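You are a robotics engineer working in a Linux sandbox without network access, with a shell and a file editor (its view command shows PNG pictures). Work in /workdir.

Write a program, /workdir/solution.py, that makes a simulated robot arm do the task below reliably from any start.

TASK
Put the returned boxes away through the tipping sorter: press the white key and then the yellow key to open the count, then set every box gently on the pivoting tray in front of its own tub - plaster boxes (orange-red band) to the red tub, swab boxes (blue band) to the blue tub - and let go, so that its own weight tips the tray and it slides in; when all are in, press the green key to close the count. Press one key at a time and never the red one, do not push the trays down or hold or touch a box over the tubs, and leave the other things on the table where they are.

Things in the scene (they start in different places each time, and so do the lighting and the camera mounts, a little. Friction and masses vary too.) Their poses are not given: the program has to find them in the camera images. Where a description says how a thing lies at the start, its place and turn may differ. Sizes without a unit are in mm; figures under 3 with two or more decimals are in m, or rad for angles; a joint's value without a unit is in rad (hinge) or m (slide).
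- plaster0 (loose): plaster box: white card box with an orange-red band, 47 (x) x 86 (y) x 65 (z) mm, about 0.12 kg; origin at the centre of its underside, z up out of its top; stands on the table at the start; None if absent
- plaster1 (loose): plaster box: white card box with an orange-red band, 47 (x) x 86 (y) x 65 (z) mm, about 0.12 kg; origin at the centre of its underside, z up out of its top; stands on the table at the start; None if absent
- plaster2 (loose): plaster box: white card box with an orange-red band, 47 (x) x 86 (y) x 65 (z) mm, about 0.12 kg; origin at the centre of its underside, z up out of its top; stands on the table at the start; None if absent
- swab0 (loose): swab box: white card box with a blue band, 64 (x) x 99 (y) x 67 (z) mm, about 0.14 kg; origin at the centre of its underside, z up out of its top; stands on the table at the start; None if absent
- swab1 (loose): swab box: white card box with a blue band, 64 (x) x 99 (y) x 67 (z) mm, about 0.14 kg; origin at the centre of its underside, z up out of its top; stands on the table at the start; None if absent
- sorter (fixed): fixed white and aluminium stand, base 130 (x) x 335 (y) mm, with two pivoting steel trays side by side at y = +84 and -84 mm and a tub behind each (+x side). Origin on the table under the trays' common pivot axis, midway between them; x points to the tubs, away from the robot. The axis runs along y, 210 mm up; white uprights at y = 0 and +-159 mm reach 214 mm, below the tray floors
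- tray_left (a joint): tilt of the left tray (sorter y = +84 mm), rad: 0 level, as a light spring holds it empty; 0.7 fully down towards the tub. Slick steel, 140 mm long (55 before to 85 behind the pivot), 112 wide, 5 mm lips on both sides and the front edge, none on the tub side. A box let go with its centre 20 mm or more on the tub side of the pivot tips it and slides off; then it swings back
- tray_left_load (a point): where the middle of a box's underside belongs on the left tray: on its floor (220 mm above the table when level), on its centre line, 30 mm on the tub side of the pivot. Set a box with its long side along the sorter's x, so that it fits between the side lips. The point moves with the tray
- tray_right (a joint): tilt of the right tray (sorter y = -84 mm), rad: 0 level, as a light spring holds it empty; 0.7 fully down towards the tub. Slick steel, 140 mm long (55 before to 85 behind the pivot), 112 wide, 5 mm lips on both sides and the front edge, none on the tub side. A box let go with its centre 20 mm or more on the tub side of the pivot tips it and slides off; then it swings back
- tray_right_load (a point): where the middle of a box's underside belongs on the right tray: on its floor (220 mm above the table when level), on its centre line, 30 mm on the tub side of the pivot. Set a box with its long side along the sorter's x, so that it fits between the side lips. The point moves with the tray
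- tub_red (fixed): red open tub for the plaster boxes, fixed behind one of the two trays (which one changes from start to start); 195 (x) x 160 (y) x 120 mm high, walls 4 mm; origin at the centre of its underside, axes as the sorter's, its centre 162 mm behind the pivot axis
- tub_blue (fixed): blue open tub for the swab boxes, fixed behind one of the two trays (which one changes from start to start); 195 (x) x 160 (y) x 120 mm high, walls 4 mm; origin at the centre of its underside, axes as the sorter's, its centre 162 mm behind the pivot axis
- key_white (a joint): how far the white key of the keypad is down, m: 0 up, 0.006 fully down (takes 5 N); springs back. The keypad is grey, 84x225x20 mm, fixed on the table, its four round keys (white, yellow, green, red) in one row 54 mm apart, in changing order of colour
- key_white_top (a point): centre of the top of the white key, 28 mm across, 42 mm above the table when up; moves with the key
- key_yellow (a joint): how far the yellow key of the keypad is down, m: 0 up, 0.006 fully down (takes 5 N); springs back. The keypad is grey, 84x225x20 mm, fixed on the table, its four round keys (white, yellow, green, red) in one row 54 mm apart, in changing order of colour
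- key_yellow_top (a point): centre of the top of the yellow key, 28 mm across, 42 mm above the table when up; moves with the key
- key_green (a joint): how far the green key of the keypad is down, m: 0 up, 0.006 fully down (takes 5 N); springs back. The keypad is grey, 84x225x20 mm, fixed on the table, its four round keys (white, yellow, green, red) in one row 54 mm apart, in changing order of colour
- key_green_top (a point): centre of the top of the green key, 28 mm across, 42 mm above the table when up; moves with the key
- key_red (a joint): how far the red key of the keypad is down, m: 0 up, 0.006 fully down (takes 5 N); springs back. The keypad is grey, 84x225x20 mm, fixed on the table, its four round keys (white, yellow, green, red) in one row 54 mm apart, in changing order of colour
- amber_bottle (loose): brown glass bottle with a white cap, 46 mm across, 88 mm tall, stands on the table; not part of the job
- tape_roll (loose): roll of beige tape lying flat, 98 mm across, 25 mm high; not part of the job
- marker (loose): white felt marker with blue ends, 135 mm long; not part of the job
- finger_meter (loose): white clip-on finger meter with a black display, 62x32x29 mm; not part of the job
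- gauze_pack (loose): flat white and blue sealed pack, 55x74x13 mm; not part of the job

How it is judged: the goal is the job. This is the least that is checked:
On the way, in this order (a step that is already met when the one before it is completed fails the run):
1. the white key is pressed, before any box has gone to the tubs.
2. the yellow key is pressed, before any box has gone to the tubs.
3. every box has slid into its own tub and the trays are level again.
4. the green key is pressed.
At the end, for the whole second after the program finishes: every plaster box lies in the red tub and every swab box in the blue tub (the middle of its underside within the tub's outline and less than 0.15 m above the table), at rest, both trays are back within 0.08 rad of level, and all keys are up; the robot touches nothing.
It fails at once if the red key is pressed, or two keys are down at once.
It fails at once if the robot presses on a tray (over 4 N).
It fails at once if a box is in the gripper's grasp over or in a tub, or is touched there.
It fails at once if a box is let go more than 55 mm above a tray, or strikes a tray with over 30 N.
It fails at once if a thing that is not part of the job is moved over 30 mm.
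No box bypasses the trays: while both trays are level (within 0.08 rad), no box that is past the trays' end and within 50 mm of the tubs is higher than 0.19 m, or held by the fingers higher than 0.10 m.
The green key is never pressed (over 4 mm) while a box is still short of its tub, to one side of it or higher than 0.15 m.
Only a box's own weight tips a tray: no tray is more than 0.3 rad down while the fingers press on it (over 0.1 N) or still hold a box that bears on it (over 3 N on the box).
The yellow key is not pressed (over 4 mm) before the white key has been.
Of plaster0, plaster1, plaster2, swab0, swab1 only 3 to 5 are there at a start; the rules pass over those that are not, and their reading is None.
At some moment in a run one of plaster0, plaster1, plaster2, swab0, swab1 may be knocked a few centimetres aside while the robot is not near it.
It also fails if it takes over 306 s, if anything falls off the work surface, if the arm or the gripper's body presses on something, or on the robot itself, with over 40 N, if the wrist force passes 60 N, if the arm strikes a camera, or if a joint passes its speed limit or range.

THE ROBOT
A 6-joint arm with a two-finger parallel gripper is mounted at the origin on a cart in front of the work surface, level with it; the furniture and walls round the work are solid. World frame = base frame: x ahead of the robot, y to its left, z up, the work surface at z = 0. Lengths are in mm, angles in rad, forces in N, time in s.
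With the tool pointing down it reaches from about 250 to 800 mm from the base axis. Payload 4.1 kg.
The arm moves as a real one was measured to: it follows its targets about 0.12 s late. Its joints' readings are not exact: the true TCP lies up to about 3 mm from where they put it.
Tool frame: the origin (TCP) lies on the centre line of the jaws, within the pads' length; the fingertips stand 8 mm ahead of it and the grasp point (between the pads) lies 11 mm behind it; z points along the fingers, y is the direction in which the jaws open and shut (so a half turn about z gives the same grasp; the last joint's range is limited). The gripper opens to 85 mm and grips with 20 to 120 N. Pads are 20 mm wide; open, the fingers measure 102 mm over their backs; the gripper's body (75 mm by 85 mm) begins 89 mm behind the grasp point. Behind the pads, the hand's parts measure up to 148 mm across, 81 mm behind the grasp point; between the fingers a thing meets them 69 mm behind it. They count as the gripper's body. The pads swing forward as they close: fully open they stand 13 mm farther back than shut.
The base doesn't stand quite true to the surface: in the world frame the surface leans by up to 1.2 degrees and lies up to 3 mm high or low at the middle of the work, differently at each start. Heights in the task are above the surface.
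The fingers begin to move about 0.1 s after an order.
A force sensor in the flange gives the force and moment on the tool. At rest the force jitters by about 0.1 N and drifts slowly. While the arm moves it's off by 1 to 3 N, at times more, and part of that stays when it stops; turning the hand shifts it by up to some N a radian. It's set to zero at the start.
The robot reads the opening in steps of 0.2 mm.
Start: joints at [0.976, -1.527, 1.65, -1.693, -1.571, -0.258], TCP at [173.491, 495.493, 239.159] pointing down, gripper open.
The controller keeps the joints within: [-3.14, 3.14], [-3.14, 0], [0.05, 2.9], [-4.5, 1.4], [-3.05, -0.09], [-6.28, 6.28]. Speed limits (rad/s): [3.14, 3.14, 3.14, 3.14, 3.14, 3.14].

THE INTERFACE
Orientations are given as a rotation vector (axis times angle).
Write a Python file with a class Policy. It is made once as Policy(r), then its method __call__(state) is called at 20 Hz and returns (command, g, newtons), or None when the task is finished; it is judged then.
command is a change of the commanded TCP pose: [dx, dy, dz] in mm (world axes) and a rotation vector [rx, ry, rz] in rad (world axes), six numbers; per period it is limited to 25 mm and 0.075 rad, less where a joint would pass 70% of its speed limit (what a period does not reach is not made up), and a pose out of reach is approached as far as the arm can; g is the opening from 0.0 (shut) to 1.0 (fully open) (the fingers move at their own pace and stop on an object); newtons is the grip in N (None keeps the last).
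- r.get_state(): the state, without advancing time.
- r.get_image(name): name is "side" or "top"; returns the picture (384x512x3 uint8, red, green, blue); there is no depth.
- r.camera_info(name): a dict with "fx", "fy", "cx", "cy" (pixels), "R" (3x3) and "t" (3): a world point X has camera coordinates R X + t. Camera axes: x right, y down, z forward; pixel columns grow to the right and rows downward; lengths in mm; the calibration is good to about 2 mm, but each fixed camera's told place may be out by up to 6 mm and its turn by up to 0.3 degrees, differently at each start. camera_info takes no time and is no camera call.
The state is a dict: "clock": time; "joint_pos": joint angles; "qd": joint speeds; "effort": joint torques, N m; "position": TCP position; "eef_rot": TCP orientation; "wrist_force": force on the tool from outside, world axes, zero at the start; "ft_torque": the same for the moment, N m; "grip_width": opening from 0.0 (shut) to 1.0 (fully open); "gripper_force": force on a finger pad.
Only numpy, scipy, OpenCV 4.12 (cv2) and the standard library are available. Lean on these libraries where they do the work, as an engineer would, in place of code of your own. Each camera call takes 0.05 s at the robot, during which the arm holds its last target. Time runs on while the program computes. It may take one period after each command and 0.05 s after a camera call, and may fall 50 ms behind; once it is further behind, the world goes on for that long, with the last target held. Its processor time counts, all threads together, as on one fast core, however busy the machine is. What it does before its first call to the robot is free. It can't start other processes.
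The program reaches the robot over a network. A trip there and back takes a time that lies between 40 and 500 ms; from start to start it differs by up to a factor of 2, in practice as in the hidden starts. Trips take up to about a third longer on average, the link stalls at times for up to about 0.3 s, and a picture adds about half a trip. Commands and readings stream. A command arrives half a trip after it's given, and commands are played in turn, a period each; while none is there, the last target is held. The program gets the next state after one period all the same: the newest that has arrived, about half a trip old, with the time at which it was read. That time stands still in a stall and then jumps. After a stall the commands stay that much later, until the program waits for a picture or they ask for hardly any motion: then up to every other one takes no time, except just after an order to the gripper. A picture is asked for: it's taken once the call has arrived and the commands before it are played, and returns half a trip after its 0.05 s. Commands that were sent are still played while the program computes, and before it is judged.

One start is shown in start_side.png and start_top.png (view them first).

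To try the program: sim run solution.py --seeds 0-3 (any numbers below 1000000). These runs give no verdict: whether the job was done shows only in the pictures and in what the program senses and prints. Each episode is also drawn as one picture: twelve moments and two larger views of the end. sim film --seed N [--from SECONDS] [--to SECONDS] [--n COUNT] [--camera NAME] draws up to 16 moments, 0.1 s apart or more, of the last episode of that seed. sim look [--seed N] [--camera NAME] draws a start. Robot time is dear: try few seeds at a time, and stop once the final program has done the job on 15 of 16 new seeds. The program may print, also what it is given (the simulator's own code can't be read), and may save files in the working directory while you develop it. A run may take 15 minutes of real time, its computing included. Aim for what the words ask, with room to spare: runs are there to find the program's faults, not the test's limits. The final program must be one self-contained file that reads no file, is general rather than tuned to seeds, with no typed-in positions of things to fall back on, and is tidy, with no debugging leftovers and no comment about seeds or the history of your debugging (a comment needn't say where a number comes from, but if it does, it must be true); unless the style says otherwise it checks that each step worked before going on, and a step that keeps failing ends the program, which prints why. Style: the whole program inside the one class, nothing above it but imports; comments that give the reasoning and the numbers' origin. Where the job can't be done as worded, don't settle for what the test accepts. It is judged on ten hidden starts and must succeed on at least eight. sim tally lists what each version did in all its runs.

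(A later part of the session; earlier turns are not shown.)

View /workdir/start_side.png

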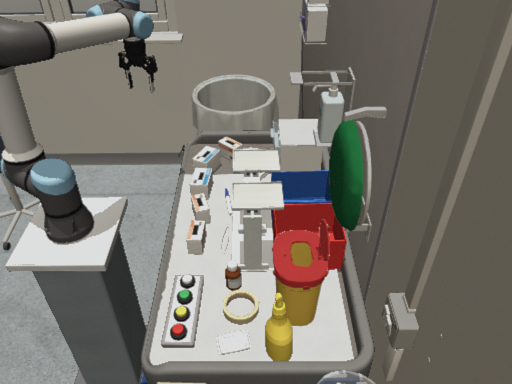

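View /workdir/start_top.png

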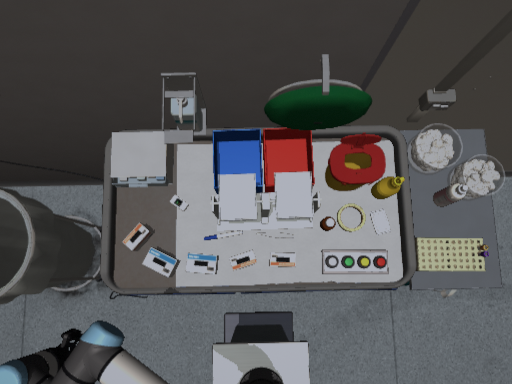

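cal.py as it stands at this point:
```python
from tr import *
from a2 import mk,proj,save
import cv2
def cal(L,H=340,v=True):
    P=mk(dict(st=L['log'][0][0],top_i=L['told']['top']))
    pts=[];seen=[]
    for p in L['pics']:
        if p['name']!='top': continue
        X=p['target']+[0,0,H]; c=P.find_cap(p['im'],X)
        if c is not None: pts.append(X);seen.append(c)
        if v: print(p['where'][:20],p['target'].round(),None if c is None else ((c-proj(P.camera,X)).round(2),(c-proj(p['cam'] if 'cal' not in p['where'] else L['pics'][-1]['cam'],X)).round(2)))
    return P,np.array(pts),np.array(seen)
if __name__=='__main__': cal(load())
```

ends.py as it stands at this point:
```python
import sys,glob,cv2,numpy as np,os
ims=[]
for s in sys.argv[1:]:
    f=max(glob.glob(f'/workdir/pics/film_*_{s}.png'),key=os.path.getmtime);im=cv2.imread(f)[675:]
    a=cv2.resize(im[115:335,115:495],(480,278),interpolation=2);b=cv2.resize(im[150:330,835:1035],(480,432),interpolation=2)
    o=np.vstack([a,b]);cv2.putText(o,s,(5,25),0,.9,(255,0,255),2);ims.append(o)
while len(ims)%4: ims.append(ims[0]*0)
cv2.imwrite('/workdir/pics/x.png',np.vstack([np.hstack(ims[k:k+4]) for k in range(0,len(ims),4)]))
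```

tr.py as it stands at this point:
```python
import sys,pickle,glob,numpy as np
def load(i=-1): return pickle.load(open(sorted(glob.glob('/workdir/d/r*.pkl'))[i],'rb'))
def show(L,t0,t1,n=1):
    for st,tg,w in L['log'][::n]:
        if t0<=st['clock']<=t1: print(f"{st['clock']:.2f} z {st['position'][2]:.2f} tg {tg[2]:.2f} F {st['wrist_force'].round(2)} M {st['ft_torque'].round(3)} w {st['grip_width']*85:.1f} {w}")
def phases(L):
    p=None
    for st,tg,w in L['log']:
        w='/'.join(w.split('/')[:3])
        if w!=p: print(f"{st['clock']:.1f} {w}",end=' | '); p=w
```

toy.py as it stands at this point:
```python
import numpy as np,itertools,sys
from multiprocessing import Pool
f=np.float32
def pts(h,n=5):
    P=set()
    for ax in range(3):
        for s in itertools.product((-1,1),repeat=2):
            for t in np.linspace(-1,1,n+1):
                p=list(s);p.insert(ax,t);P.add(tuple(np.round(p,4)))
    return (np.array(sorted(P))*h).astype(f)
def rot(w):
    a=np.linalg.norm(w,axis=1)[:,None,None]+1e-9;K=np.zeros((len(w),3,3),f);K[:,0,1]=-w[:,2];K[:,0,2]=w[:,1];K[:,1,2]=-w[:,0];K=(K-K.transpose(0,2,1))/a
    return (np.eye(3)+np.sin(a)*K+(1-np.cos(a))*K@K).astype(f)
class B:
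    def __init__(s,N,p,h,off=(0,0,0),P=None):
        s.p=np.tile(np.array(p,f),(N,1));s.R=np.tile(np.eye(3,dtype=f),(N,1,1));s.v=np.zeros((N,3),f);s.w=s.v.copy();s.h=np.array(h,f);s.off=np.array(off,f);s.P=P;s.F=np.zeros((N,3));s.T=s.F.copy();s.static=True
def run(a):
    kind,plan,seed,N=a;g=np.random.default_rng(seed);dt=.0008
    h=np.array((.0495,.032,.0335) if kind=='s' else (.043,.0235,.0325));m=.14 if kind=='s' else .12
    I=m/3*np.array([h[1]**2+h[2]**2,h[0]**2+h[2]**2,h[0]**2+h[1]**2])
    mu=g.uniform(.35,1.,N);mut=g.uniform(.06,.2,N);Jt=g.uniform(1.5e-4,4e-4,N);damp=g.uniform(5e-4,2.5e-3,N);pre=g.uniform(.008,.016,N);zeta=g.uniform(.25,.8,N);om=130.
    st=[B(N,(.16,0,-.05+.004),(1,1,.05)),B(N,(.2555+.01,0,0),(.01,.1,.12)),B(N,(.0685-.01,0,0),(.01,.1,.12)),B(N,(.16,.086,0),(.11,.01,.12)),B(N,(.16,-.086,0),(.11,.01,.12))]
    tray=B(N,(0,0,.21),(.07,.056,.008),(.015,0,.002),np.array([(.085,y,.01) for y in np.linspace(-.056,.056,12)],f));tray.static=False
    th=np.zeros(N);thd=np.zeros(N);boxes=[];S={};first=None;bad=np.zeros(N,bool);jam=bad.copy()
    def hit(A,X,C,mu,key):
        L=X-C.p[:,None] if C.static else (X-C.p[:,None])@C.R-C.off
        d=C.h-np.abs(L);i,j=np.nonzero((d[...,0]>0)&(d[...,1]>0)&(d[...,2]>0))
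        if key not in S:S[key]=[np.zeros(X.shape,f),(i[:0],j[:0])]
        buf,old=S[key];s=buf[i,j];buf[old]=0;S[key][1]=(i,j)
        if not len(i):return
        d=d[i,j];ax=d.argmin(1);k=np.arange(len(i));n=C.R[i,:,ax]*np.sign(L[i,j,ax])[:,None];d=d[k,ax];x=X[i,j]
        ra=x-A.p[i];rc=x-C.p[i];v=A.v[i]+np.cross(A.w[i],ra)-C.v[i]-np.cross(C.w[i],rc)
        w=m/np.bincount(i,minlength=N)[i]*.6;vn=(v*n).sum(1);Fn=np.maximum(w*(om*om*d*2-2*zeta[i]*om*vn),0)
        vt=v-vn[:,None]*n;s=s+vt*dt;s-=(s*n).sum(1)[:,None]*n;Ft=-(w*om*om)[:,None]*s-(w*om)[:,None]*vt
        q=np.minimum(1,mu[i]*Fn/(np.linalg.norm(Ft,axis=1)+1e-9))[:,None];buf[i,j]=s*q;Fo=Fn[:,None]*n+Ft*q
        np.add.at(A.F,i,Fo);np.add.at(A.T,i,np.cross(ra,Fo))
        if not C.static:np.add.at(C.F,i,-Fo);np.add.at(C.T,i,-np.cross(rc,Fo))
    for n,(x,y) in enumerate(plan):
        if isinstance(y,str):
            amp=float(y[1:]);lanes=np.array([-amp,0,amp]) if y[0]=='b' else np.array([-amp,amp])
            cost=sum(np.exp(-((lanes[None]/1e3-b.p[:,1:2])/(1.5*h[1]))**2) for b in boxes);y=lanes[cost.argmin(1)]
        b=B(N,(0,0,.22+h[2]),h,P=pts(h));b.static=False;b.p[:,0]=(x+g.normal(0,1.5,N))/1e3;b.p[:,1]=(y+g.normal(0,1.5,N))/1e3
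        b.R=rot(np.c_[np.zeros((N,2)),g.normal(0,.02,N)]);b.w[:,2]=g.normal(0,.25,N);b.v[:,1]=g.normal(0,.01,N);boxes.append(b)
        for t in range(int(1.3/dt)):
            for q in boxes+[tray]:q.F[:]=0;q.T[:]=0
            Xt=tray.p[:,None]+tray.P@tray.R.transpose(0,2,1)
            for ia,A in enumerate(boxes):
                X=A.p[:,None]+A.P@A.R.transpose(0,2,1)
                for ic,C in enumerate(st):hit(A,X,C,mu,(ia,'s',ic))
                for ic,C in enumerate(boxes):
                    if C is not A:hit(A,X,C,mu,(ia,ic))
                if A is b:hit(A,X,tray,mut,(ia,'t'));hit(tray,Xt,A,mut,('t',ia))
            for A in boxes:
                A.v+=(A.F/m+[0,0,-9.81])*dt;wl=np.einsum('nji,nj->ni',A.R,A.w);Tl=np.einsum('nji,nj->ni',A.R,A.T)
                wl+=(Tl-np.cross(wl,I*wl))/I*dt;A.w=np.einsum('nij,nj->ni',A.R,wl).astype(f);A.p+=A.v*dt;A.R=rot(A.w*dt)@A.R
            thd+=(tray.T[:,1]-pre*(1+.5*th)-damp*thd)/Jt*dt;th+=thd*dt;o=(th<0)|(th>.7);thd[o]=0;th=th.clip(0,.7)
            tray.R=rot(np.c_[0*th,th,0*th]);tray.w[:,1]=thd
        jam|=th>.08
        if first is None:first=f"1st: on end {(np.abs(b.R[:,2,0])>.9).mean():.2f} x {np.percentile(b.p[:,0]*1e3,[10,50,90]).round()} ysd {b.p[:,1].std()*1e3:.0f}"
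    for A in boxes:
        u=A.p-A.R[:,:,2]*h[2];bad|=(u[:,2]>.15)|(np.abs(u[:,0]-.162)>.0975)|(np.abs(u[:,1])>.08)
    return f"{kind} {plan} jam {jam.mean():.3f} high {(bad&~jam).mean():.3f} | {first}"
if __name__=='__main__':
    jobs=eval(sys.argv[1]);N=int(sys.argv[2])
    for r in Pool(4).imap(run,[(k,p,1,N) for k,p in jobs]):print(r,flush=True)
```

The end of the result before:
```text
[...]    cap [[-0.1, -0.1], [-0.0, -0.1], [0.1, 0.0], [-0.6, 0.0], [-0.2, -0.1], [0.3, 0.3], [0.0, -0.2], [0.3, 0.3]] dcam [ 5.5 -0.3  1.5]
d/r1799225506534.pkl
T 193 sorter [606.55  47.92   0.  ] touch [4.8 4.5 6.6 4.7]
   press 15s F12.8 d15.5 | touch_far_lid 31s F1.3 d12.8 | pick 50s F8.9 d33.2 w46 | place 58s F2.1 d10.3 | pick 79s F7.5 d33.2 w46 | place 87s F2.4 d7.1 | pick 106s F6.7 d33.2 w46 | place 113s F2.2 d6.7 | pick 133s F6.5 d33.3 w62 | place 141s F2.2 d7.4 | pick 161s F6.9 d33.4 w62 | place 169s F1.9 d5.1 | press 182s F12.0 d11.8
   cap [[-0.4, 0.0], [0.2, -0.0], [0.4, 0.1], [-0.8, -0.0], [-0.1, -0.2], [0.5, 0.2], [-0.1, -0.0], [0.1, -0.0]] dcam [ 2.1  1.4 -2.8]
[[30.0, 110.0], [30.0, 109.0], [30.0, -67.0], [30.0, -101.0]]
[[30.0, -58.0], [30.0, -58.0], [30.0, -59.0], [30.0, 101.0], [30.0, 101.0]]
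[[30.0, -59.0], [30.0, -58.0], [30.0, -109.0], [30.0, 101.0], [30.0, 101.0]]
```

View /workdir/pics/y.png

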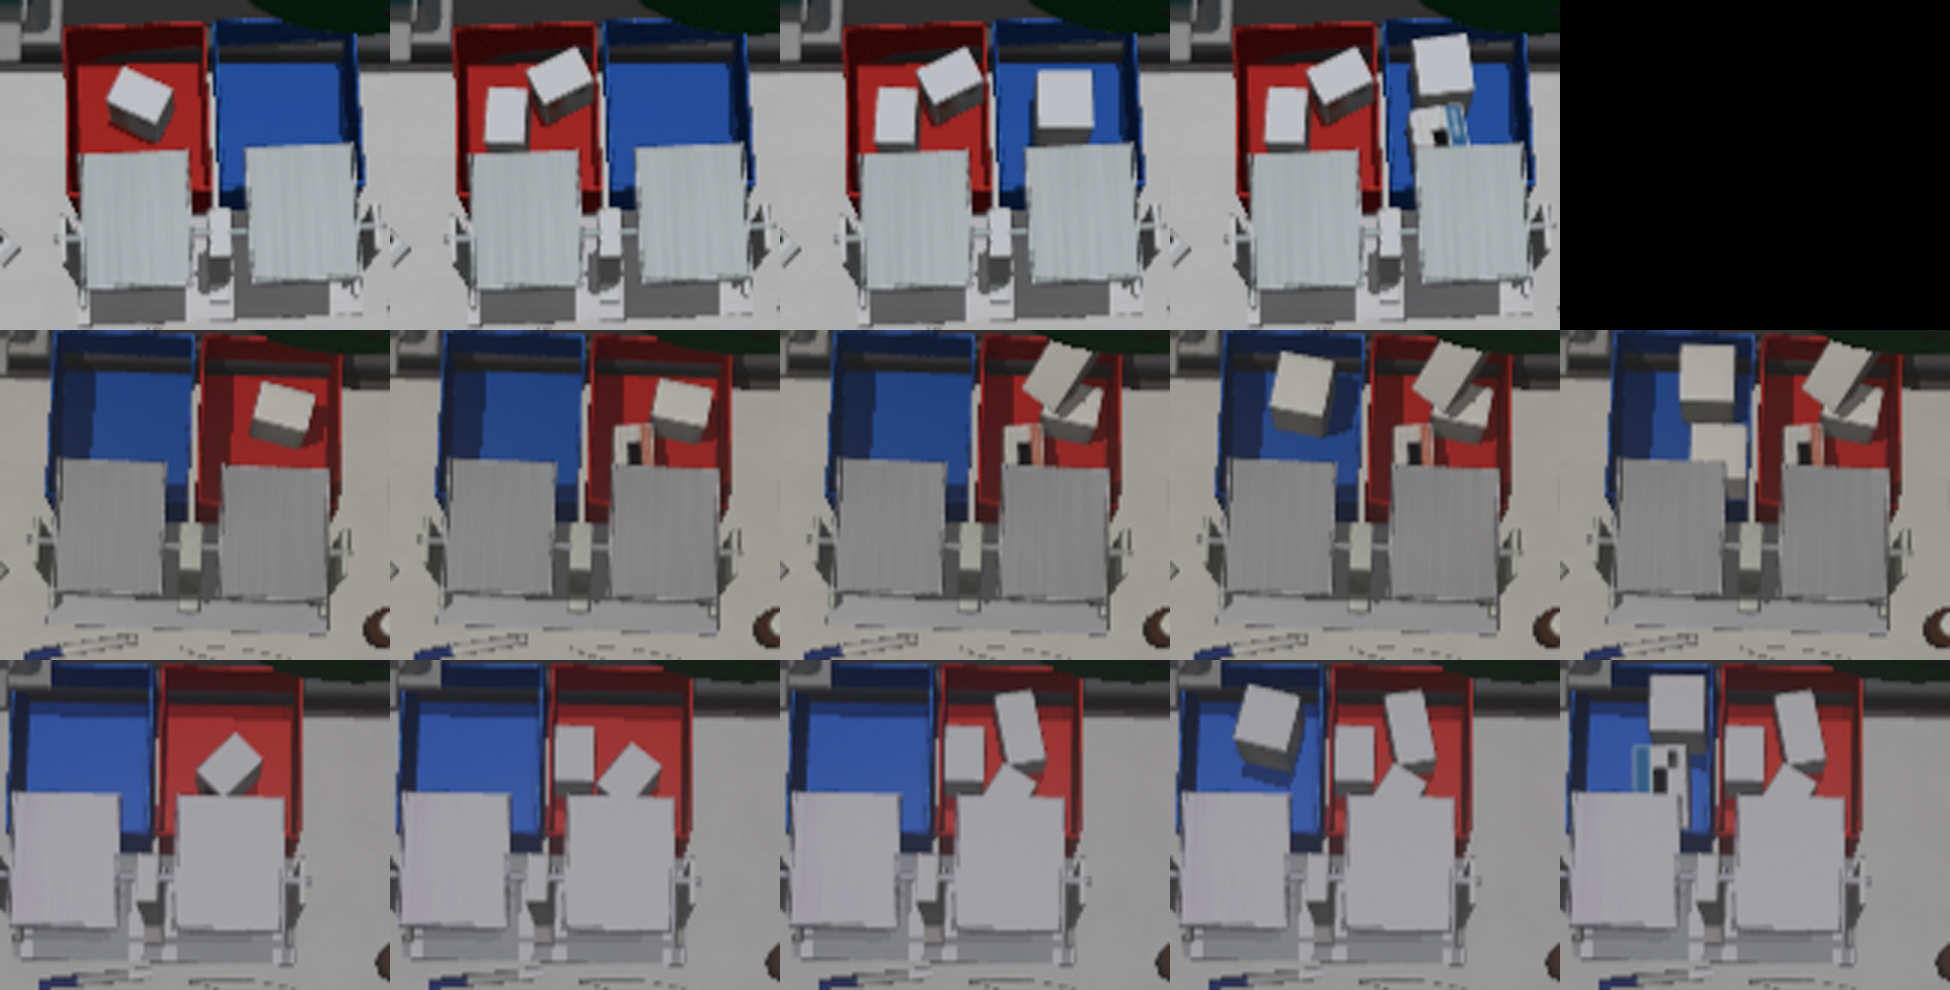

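```bash
cd /workdir; python3 - <<'E'
from cal import *
import itertools
rows=[]
for i in range(-8,0):
    L=load(i);P=mk(dict(st=L['log'][0][0],top_i=L['pics'][-1]['cam']));P.sorter=L['sorter'];P.touches=L['pics'][-1]['touches']
    pl=[P.to_local(P.sorter,list(g)[-1][1][:2]) for w,g in itertools.groupby(L['log'],lambda e:e[2].startswith('sort/place')) if w]
    ims=[p['im'] for p in L['pics'] if p['where'].startswith(('sort/check','sort/survey'))][-len(pl):]
    emp=[p['im'] for p in L['pics'] if p['where'].startswith('find_')][-1];seen=set();o=[]
    for p,im in zip(pl,ims):
        sd=int(np.sign(p[1]))
        if sd in seen: continue
        seen.add(sd);G=P.grid(np.arange(72,253,3.),np.arange(-75,76,3.));W=P.to_world(P.sorter,G+(0,84*sd))
        b,n=(cv2.cvtColor(P.sample(q,W,85),cv2.COLOR_RGB2HSV)[...,1] for q in(emp,im));c=G[(b>75)&(n<b/2)].mean(0)
        o.append(f"side {sd} lane {p[1]-84*sd:.0f} -> {c.round()}")
    print(np.round([t[2] for t in P.touches],0),o)
E
sim film --seed 402 --from 70.2 --to 72.2 --n 16 --camera top; python3 ends.py 402 405 6;  python3 -c "
from tr import *
L=load(-2);ts=[st['clock'] for st,_,w in L['log'] if w.startswith('sort/place/set')];show(L,ts[0]-.6,ts[0]+.8)"
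```

View /workdir/pics/x.png

```text
[-4. -4.  6. -5.] ['side -1 lane 0 -> [149.  -6.]', 'side 1 lane -0 -> [206. -32.]']
[7. 7. 3. 7.] ['side -1 lane 0 -> [140.  33.]', 'side 1 lane 0 -> [167.  -9.]']
[-2. -4.  6. -5.] ['side -1 lane -0 -> [199. -13.]', 'side 1 lane 0 -> [206. -21.]']
[5. 5. 7. 5.] ['side -1 lane -0 -> [148. -21.]', 'side 1 lane 0 -> [191.  -5.]']
[-5. -6.  6. -6.] ['side 1 lane -0 -> [197.  -0.]', 'side -1 lane 0 -> [186.  21.]']
[-3. -3. -3. -3.] ['side 1 lane 26 -> [179.  -2.]', 'side -1 lane 17 -> [168.   3.]']
[ 7.  5. -4.  4.] ['side -1 lane 26 -> [182. -16.]', 'side 1 lane 17 -> [192. -11.]']
[5. 5. 7. 5.] ['side -1 lane 25 -> [147.   1.]', 'side 1 lane 17 -> [188. -18.]']
picture: /workdir/pics/part_4_402.png
73.69 z 267.74 tg 267.66 F [ 0.28  2.62 -1.09] M [-0.093  0.002 -0.031] w 45.6 sort/place/feel_down
73.74 z 267.69 tg 267.61 F [ 0.2   2.85 -0.96] M [-0.086  0.003 -0.041] w 45.6 sort/place/feel_down
73.79 z 267.67 tg 267.56 F [ 0.28  2.55 -0.86] M [-0.092  0.004 -0.033] w 45.6 sort/place/feel_down
73.83 z 267.58 tg 267.51 F [ 0.1   2.49 -0.86] M [-0.088 -0.001 -0.035] w 45.6 sort/place/feel_down
73.88 z 267.55 tg 267.46 F [ 0.43  2.48 -0.75] M [-0.09   0.003 -0.037] w 45.6 sort/place/feel_down
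73.94 z 267.48 tg 267.41 F [ 0.43  2.56 -0.78] M [-0.09   0.006 -0.038] w 45.6 sort/place/feel_down
73.99 z 267.46 tg 267.36 F [ 0.51  2.39 -0.71] M [-0.085  0.012 -0.03 ] w 45.6 sort/place/feel_down
74.04 z 267.41 tg 267.36 F [ 0.44  2.58 -0.48] M [-0.083  0.003 -0.032] w 45.6 sort/place/resting_force
74.09 z 267.37 tg 267.36 F [ 0.35  2.49 -0.09] M [-0.07   0.028 -0.036] w 45.6 sort/place/resting_force
74.14 z 267.36 tg 267.36 F [0.48 2.45 0.05] M [-0.074  0.035 -0.04 ] w 45.6 sort/place/resting_force
74.19 z 267.40 tg 267.36 F [0.42 2.75 0.49] M [-0.058  0.053 -0.036] w 45.6 sort/place/resting_force
74.24 z 267.40 tg 267.36 F [0.44 2.72 0.42] M [-0.057  0.057 -0.038] w 45.6 sort/place/resting_force
74.28 z 267.34 tg 267.36 F [0.4  2.62 0.61] M [-0.059  0.059 -0.047] w 45.6 sort/place/set_jaws
74.33 z 267.33 tg 267.36 F [0.41 2.61 0.58] M [-0.063  0.064 -0.046] w 45.6 sort/place/set_jaws
74.39 z 267.37 tg 267.36 F [0.3  2.81 0.52] M [-0.062  0.068 -0.044] w 45.6 sort/place/set_jaws
74.44 z 267.36 tg 267.36 F [0.41 2.58 0.59] M [-0.061  0.063 -0.042] w 45.6 sort/place/set_jaws
74.49 z 267.34 tg 267.36 F [ 0.37  1.97 -0.51] M [-0.146  0.038 -0.032] w 47.0 sort/place/set_jaws
74.54 z 267.31 tg 267.36 F [0.59 2.41 0.77] M [-0.076  0.022 -0.026] w 54.0 sort/place/set_jaws
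74.58 z 267.36 tg 267.36 F [0.57 2.41 0.74] M [-0.078  0.026 -0.033] w 60.2 sort/place/set_jaws
74.63 z 267.36 tg 267.36 F [0.51 2.49 0.63] M [-0.078  0.016 -0.032] w 67.7 sort/place/set_jaws
74.69 z 267.37 tg 267.36 F [0.34 2.34 0.77] M [-0.074  0.024 -0.036] w 76.4 sort/place/set_jaws
74.74 z 267.37 tg 267.36 F [0.56 2.46 0.68] M [-0.076  0.024 -0.022] w 83.7 sort/place/set_jaws
74.79 z 267.36 tg 267.36 F [0.58 2.4  0.43] M [-0.08   0.012 -0.038] w 84.9 sort/place/wait
74.84 z 267.35 tg 267.36 F [0.54 2.52 0.51] M [-0.081  0.017 -0.028] w 84.9 sort/place/wait
74.89 z 267.36 tg 267.36 F [0.7  2.67 0.44] M [-0.085  0.017 -0.035] w 84.9 sort/place/wait
74.94 z 267.35 tg 267.36 F [0.58 2.52 0.76] M [-0.083  0.023 -0.032] w 84.9 sort/place/wait
74.99 z 267.37 tg 267.36 F [0.7  2.46 0.85] M [-0.083  0.022 -0.034] w 84.9 sort/place/wait
75.03 z 267.35 tg 267.36 F [0.5  2.56 0.48] M [-0.084  0.016 -0.032] w 84.9 sort/place/wait
```

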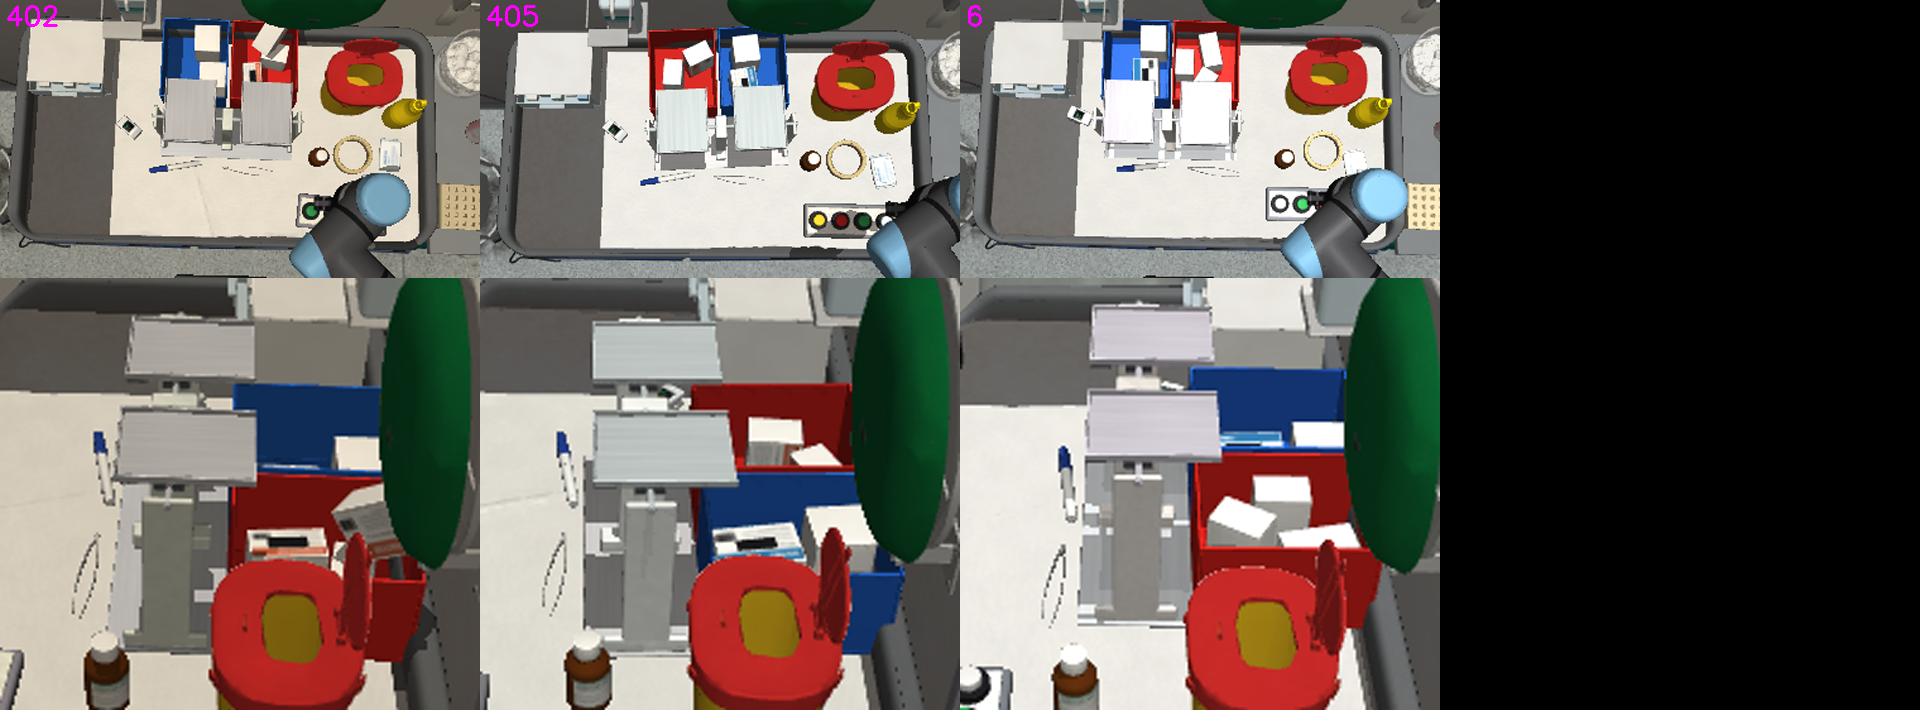

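```bash
cd /workdir; for t in 74.5 74.7 74.9 75.1; do for c in top side; do sim film --seed 402 --from $t --to $(python3 -c "print($t+.1)") --n 2 --camera $c; done; done > /tmp/l; cat /tmp/l; python3 -c "
import cv2
print(cv2.imread(open('/tmp/l').read().split()[1]).shape)"
```

```text
picture: /workdir/pics/part_5_402.png
picture: /workdir/pics/part_6_402.png
picture: /workdir/pics/part_7_402.png
picture: /workdir/pics/part_8_402.png
picture: /workdir/pics/part_9_402.png
picture: /workdir/pics/part_10_402.png
picture: /workdir/pics/part_11_402.png
picture: /workdir/pics/part_12_402.png
(450, 1200, 3)
```

```bash
cd /workdir; python3 -c "
import cv2,numpy as np
F=[l.split()[1] for l in open('/tmp/l')];T=[];S=[]
for k,f in enumerate(F):
    im=cv2.imread(f)
    for o in(0,600):
        if k%2==0:T.append(cv2.resize(im[110:270,o+270:o+390],None,fx=3.5,fy=3.5,interpolation=2))
        else:S.append(cv2.resize(im[170:330,o+280:o+400],None,fx=3.5,fy=3.5,interpolation=2))
cv2.imwrite('pics/x.png',np.vstack([np.hstack(T[:5]),np.hstack(S[:5]),np.hstack(T[5:]+S[5:7])]))"
```

View /workdir/pics/x.png

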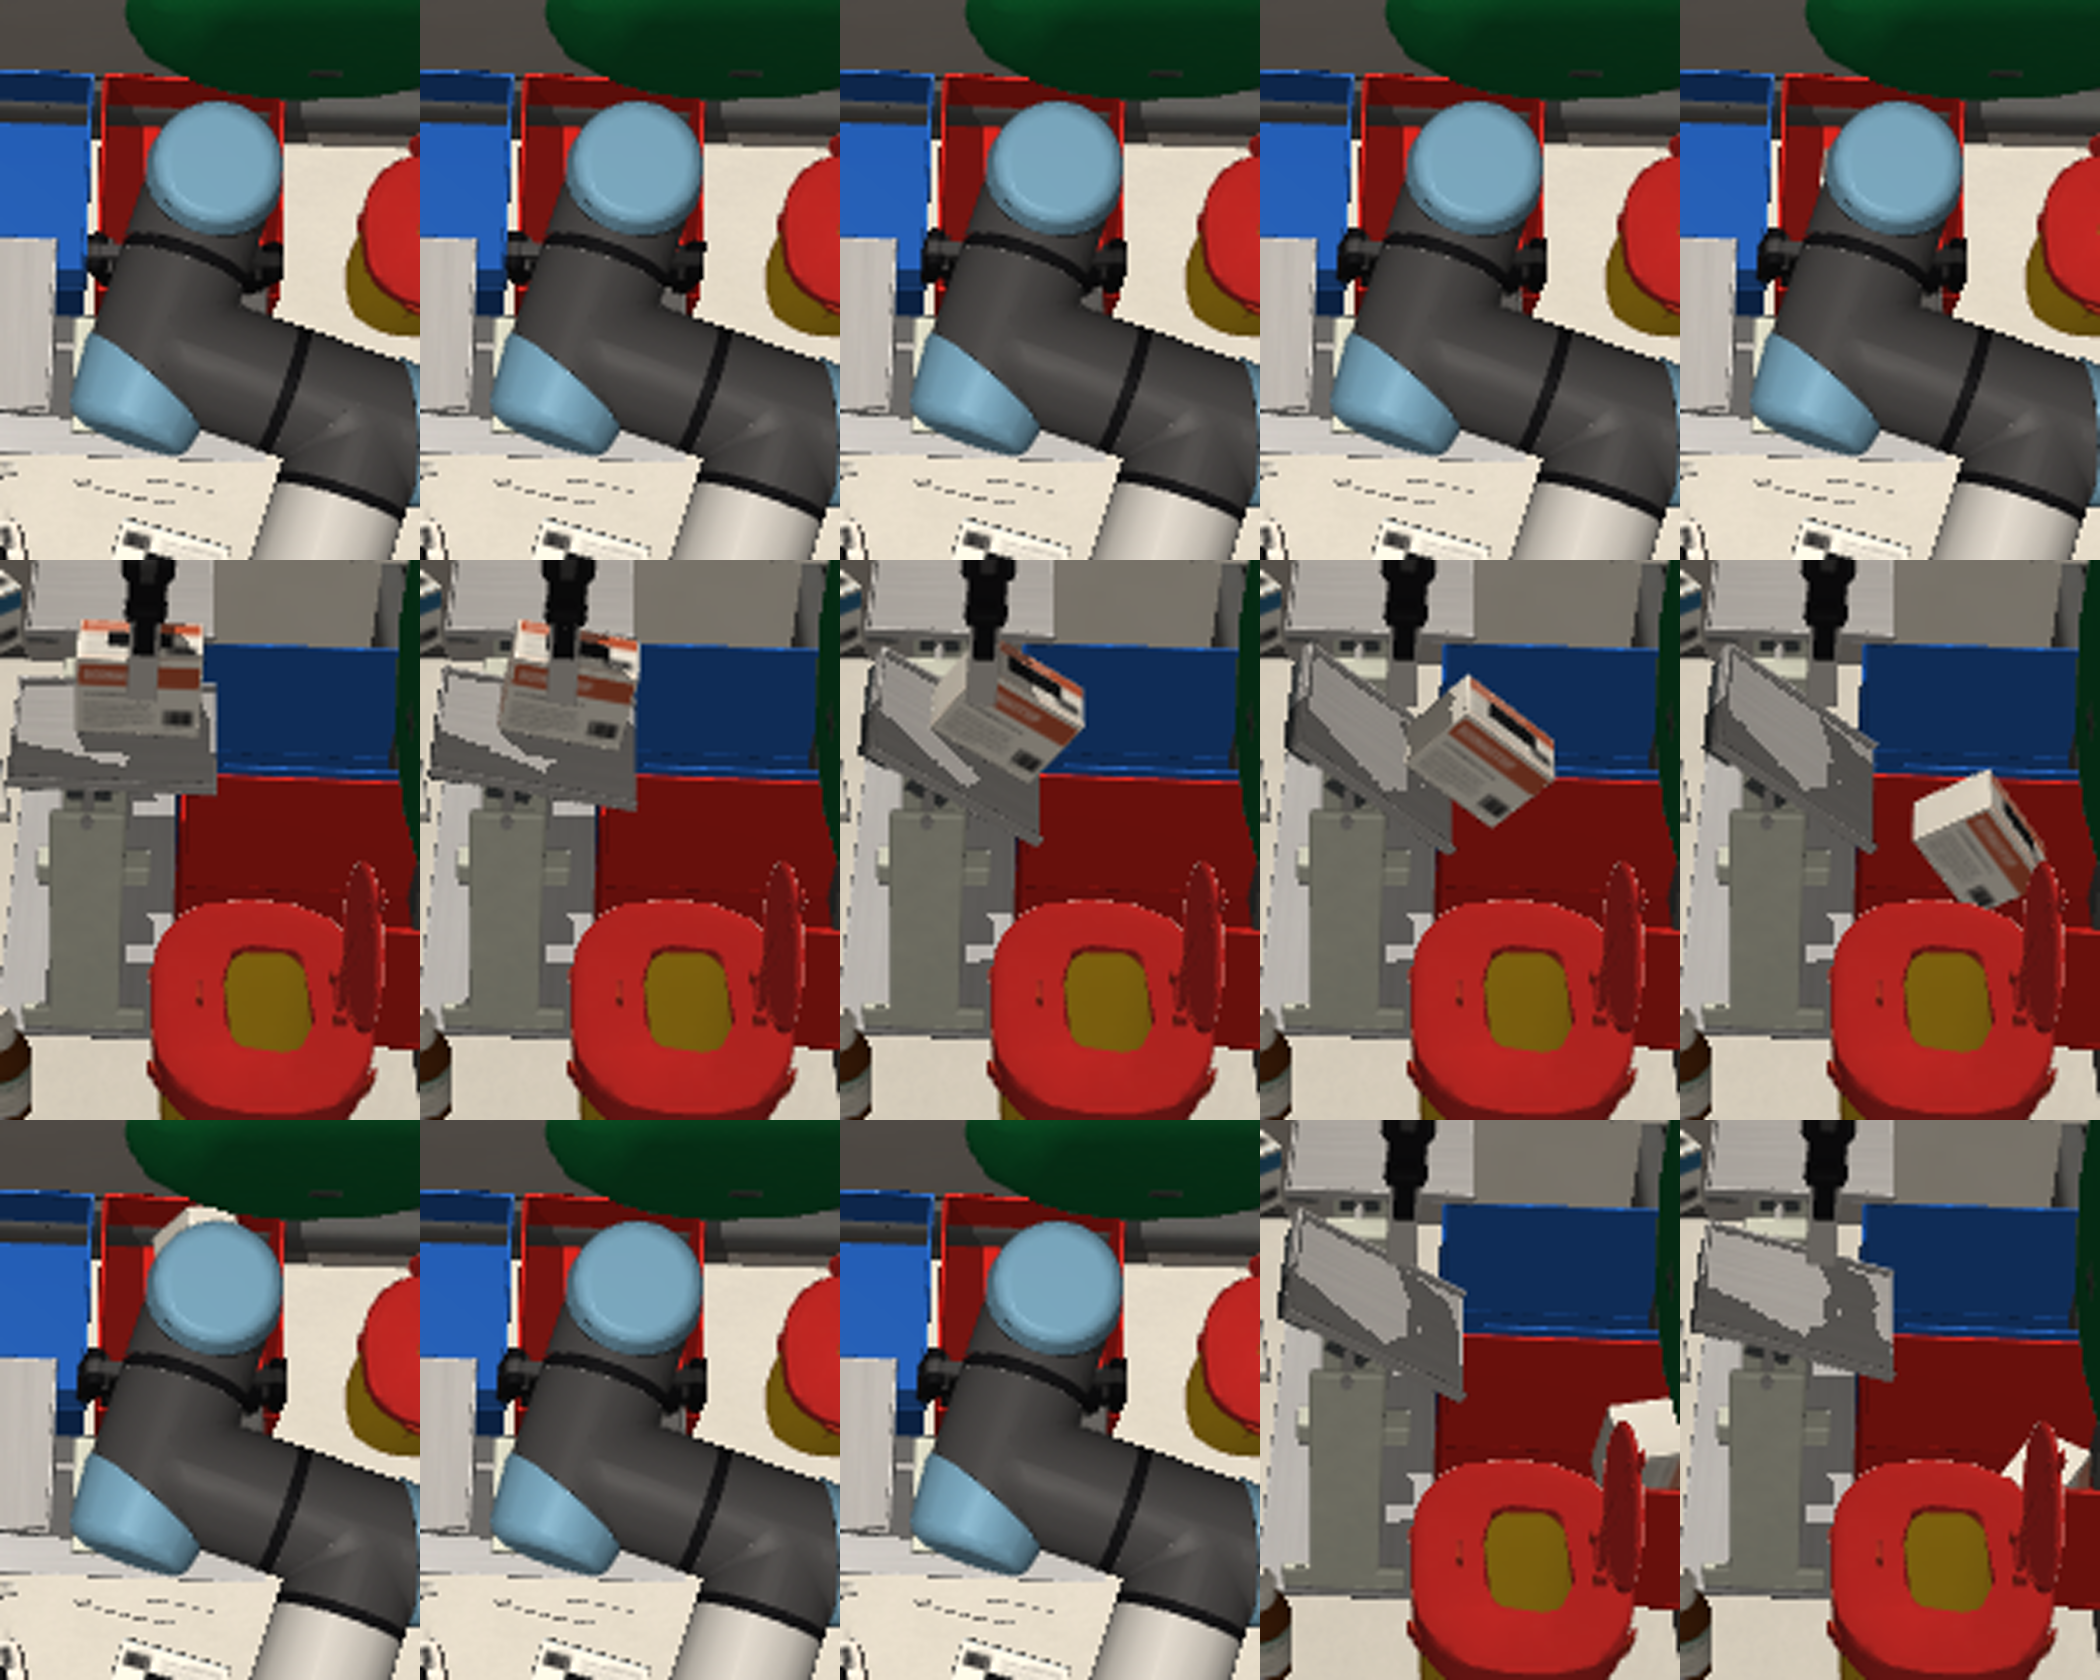

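```bash
cd /workdir; export OMP_NUM_THREADS=1 OPENBLAS_NUM_THREADS=1; python3 - <<'E'
s=open('toy.py').read()
s=s.replace("    tray=B(","    rim=B(N,(.3,0,0),(.05,.1,.04));rim.p[:,0]=g.uniform(.275,.305,N);st.append(rim)\n    tray=B(")
s=s.replace("zeta=g.uniform(.25,.8,N);om=130.","zeta=g.uniform(.15,.5,N);om=160.").replace("mut=g.uniform(.06,.2,N)","mut=g.uniform(.08,.22,N)")
s=s.replace("        for t in range(int(1.3/dt)):\n","        done=np.zeros(N,bool)\n        for t in range(int(1.3/dt)):\n            k=~done&(b.p[:,2]<.062);done|=k;r=g.normal(size=k.sum());b.v[k,1]+=.16*r;b.w[k,0]-=4*r;b.w[k,2]+=g.normal(0,6,k.sum())\n")
s=s.replace("ysd {b.p[:,1].std()*1e3:.0f}","y {b.p[:,1].mean()*1e3:.0f} sd {b.p[:,1].std()*1e3:.0f}")
open('toy3.py','w').write(s)
E
time python3 toy3.py "[('s',[(30,0),(30,0)]),('s',[(30,0),(30,'a17')]),('s',[(30,17),(30,'a17')]),('s',[(24,17),(24,'a17')]),('s',[(24,17),(38,'a17')]),('s',[(38,17),(24,'a17')]),('s',[(38,17),(38,'a17')]),('s',[(30,17),(46,'a17')]),('p',[(30,0)]*3),('p',[(30,25),(30,'b25'),(30,'b25')]),('p',[(30,0),(30,'b25'),(30,'b25')]),('p',[(24,25),(24,'b25'),(24,'b25')]),('p',[(38,25),(38,'b25'),(38,'b25')]),('p',[(24,25),(30,'b25'),(40,'b25')]),('p',[(30,25),(30,'a25'),(30,'a25')]),('p',[(38,25),(30,'b25'),(24,'b25')])]" 1200
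```

```text
s [(30, 0), (30, 0)] jam 0.002 high 0.149 | 1st: on end 0.63 x [127. 180. 211.] y -0 sd 14
s [(30, 0), (30, 'a17')] jam 0.001 high 0.113 | 1st: on end 0.63 x [127. 180. 211.] y -0 sd 14
s [(30, 17), (30, 'a17')] jam 0.000 high 0.066 | 1st: on end 0.63 x [127. 180. 211.] y 15 sd 15
s [(24, 17), (24, 'a17')] jam 0.001 high 0.067 | 1st: on end 0.39 x [128. 170. 203.] y 15 sd 18
s [(24, 17), (38, 'a17')] jam 0.001 high 0.061 | 1st: on end 0.39 x [128. 170. 203.] y 15 sd 18
s [(38, 17), (24, 'a17')] jam 0.000 high 0.135 | 1st: on end 0.67 x [129. 181. 209.] y 15 sd 15
s [(38, 17), (38, 'a17')] jam 0.000 high 0.089 | 1st: on end 0.67 x [129. 181. 209.] y 15 sd 15
s [(30, 17), (46, 'a17')] jam 0.001 high 0.065 | 1st: on end 0.63 x [127. 180. 211.] y 15 sd 15
p [(30, 0), (30, 0), (30, 0)] jam 0.008 high 0.086 | 1st: on end 0.37 x [126. 174. 202.] y 1 sd 19
p [(30, 25), (30, 'b25'), (30, 'b25')] jam 0.001 high 0.036 | 1st: on end 0.39 x [123. 174. 202.] y 20 sd 21
p [(30, 0), (30, 'b25'), (30, 'b25')] jam 0.000 high 0.053 | 1st: on end 0.37 x [126. 174. 202.] y 1 sd 19
p [(24, 25), (24, 'b25'), (24, 'b25')] jam 0.000 high 0.045 | 1st: on end 0.49 x [122. 176. 207.] y 19 sd 21
p [(38, 25), (38, 'b25'), (38, 'b25')] jam 0.000 high 0.066 | 1st: on end 0.64 x [121. 169. 201.] y 19 sd 20
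p [(24, 25), (30, 'b25'), (40, 'b25')] jam 0.000 high 0.037 | 1st: on end 0.49 x [122. 176. 207.] y 19 sd 21
p [(30, 25), (30, 'a25'), (30, 'a25')] jam 0.001 high 0.037 | 1st: on end 0.39 x [123. 174. 202.] y 20 sd 21
p [(38, 25), (30, 'b25'), (24, 'b25')] jam 0.000 high 0.063 | 1st: on end 0.64 x [121. 169. 201.] y 19 sd 20

real	11m51.876s
user	41m35.449s
sys	4m40.318s
```

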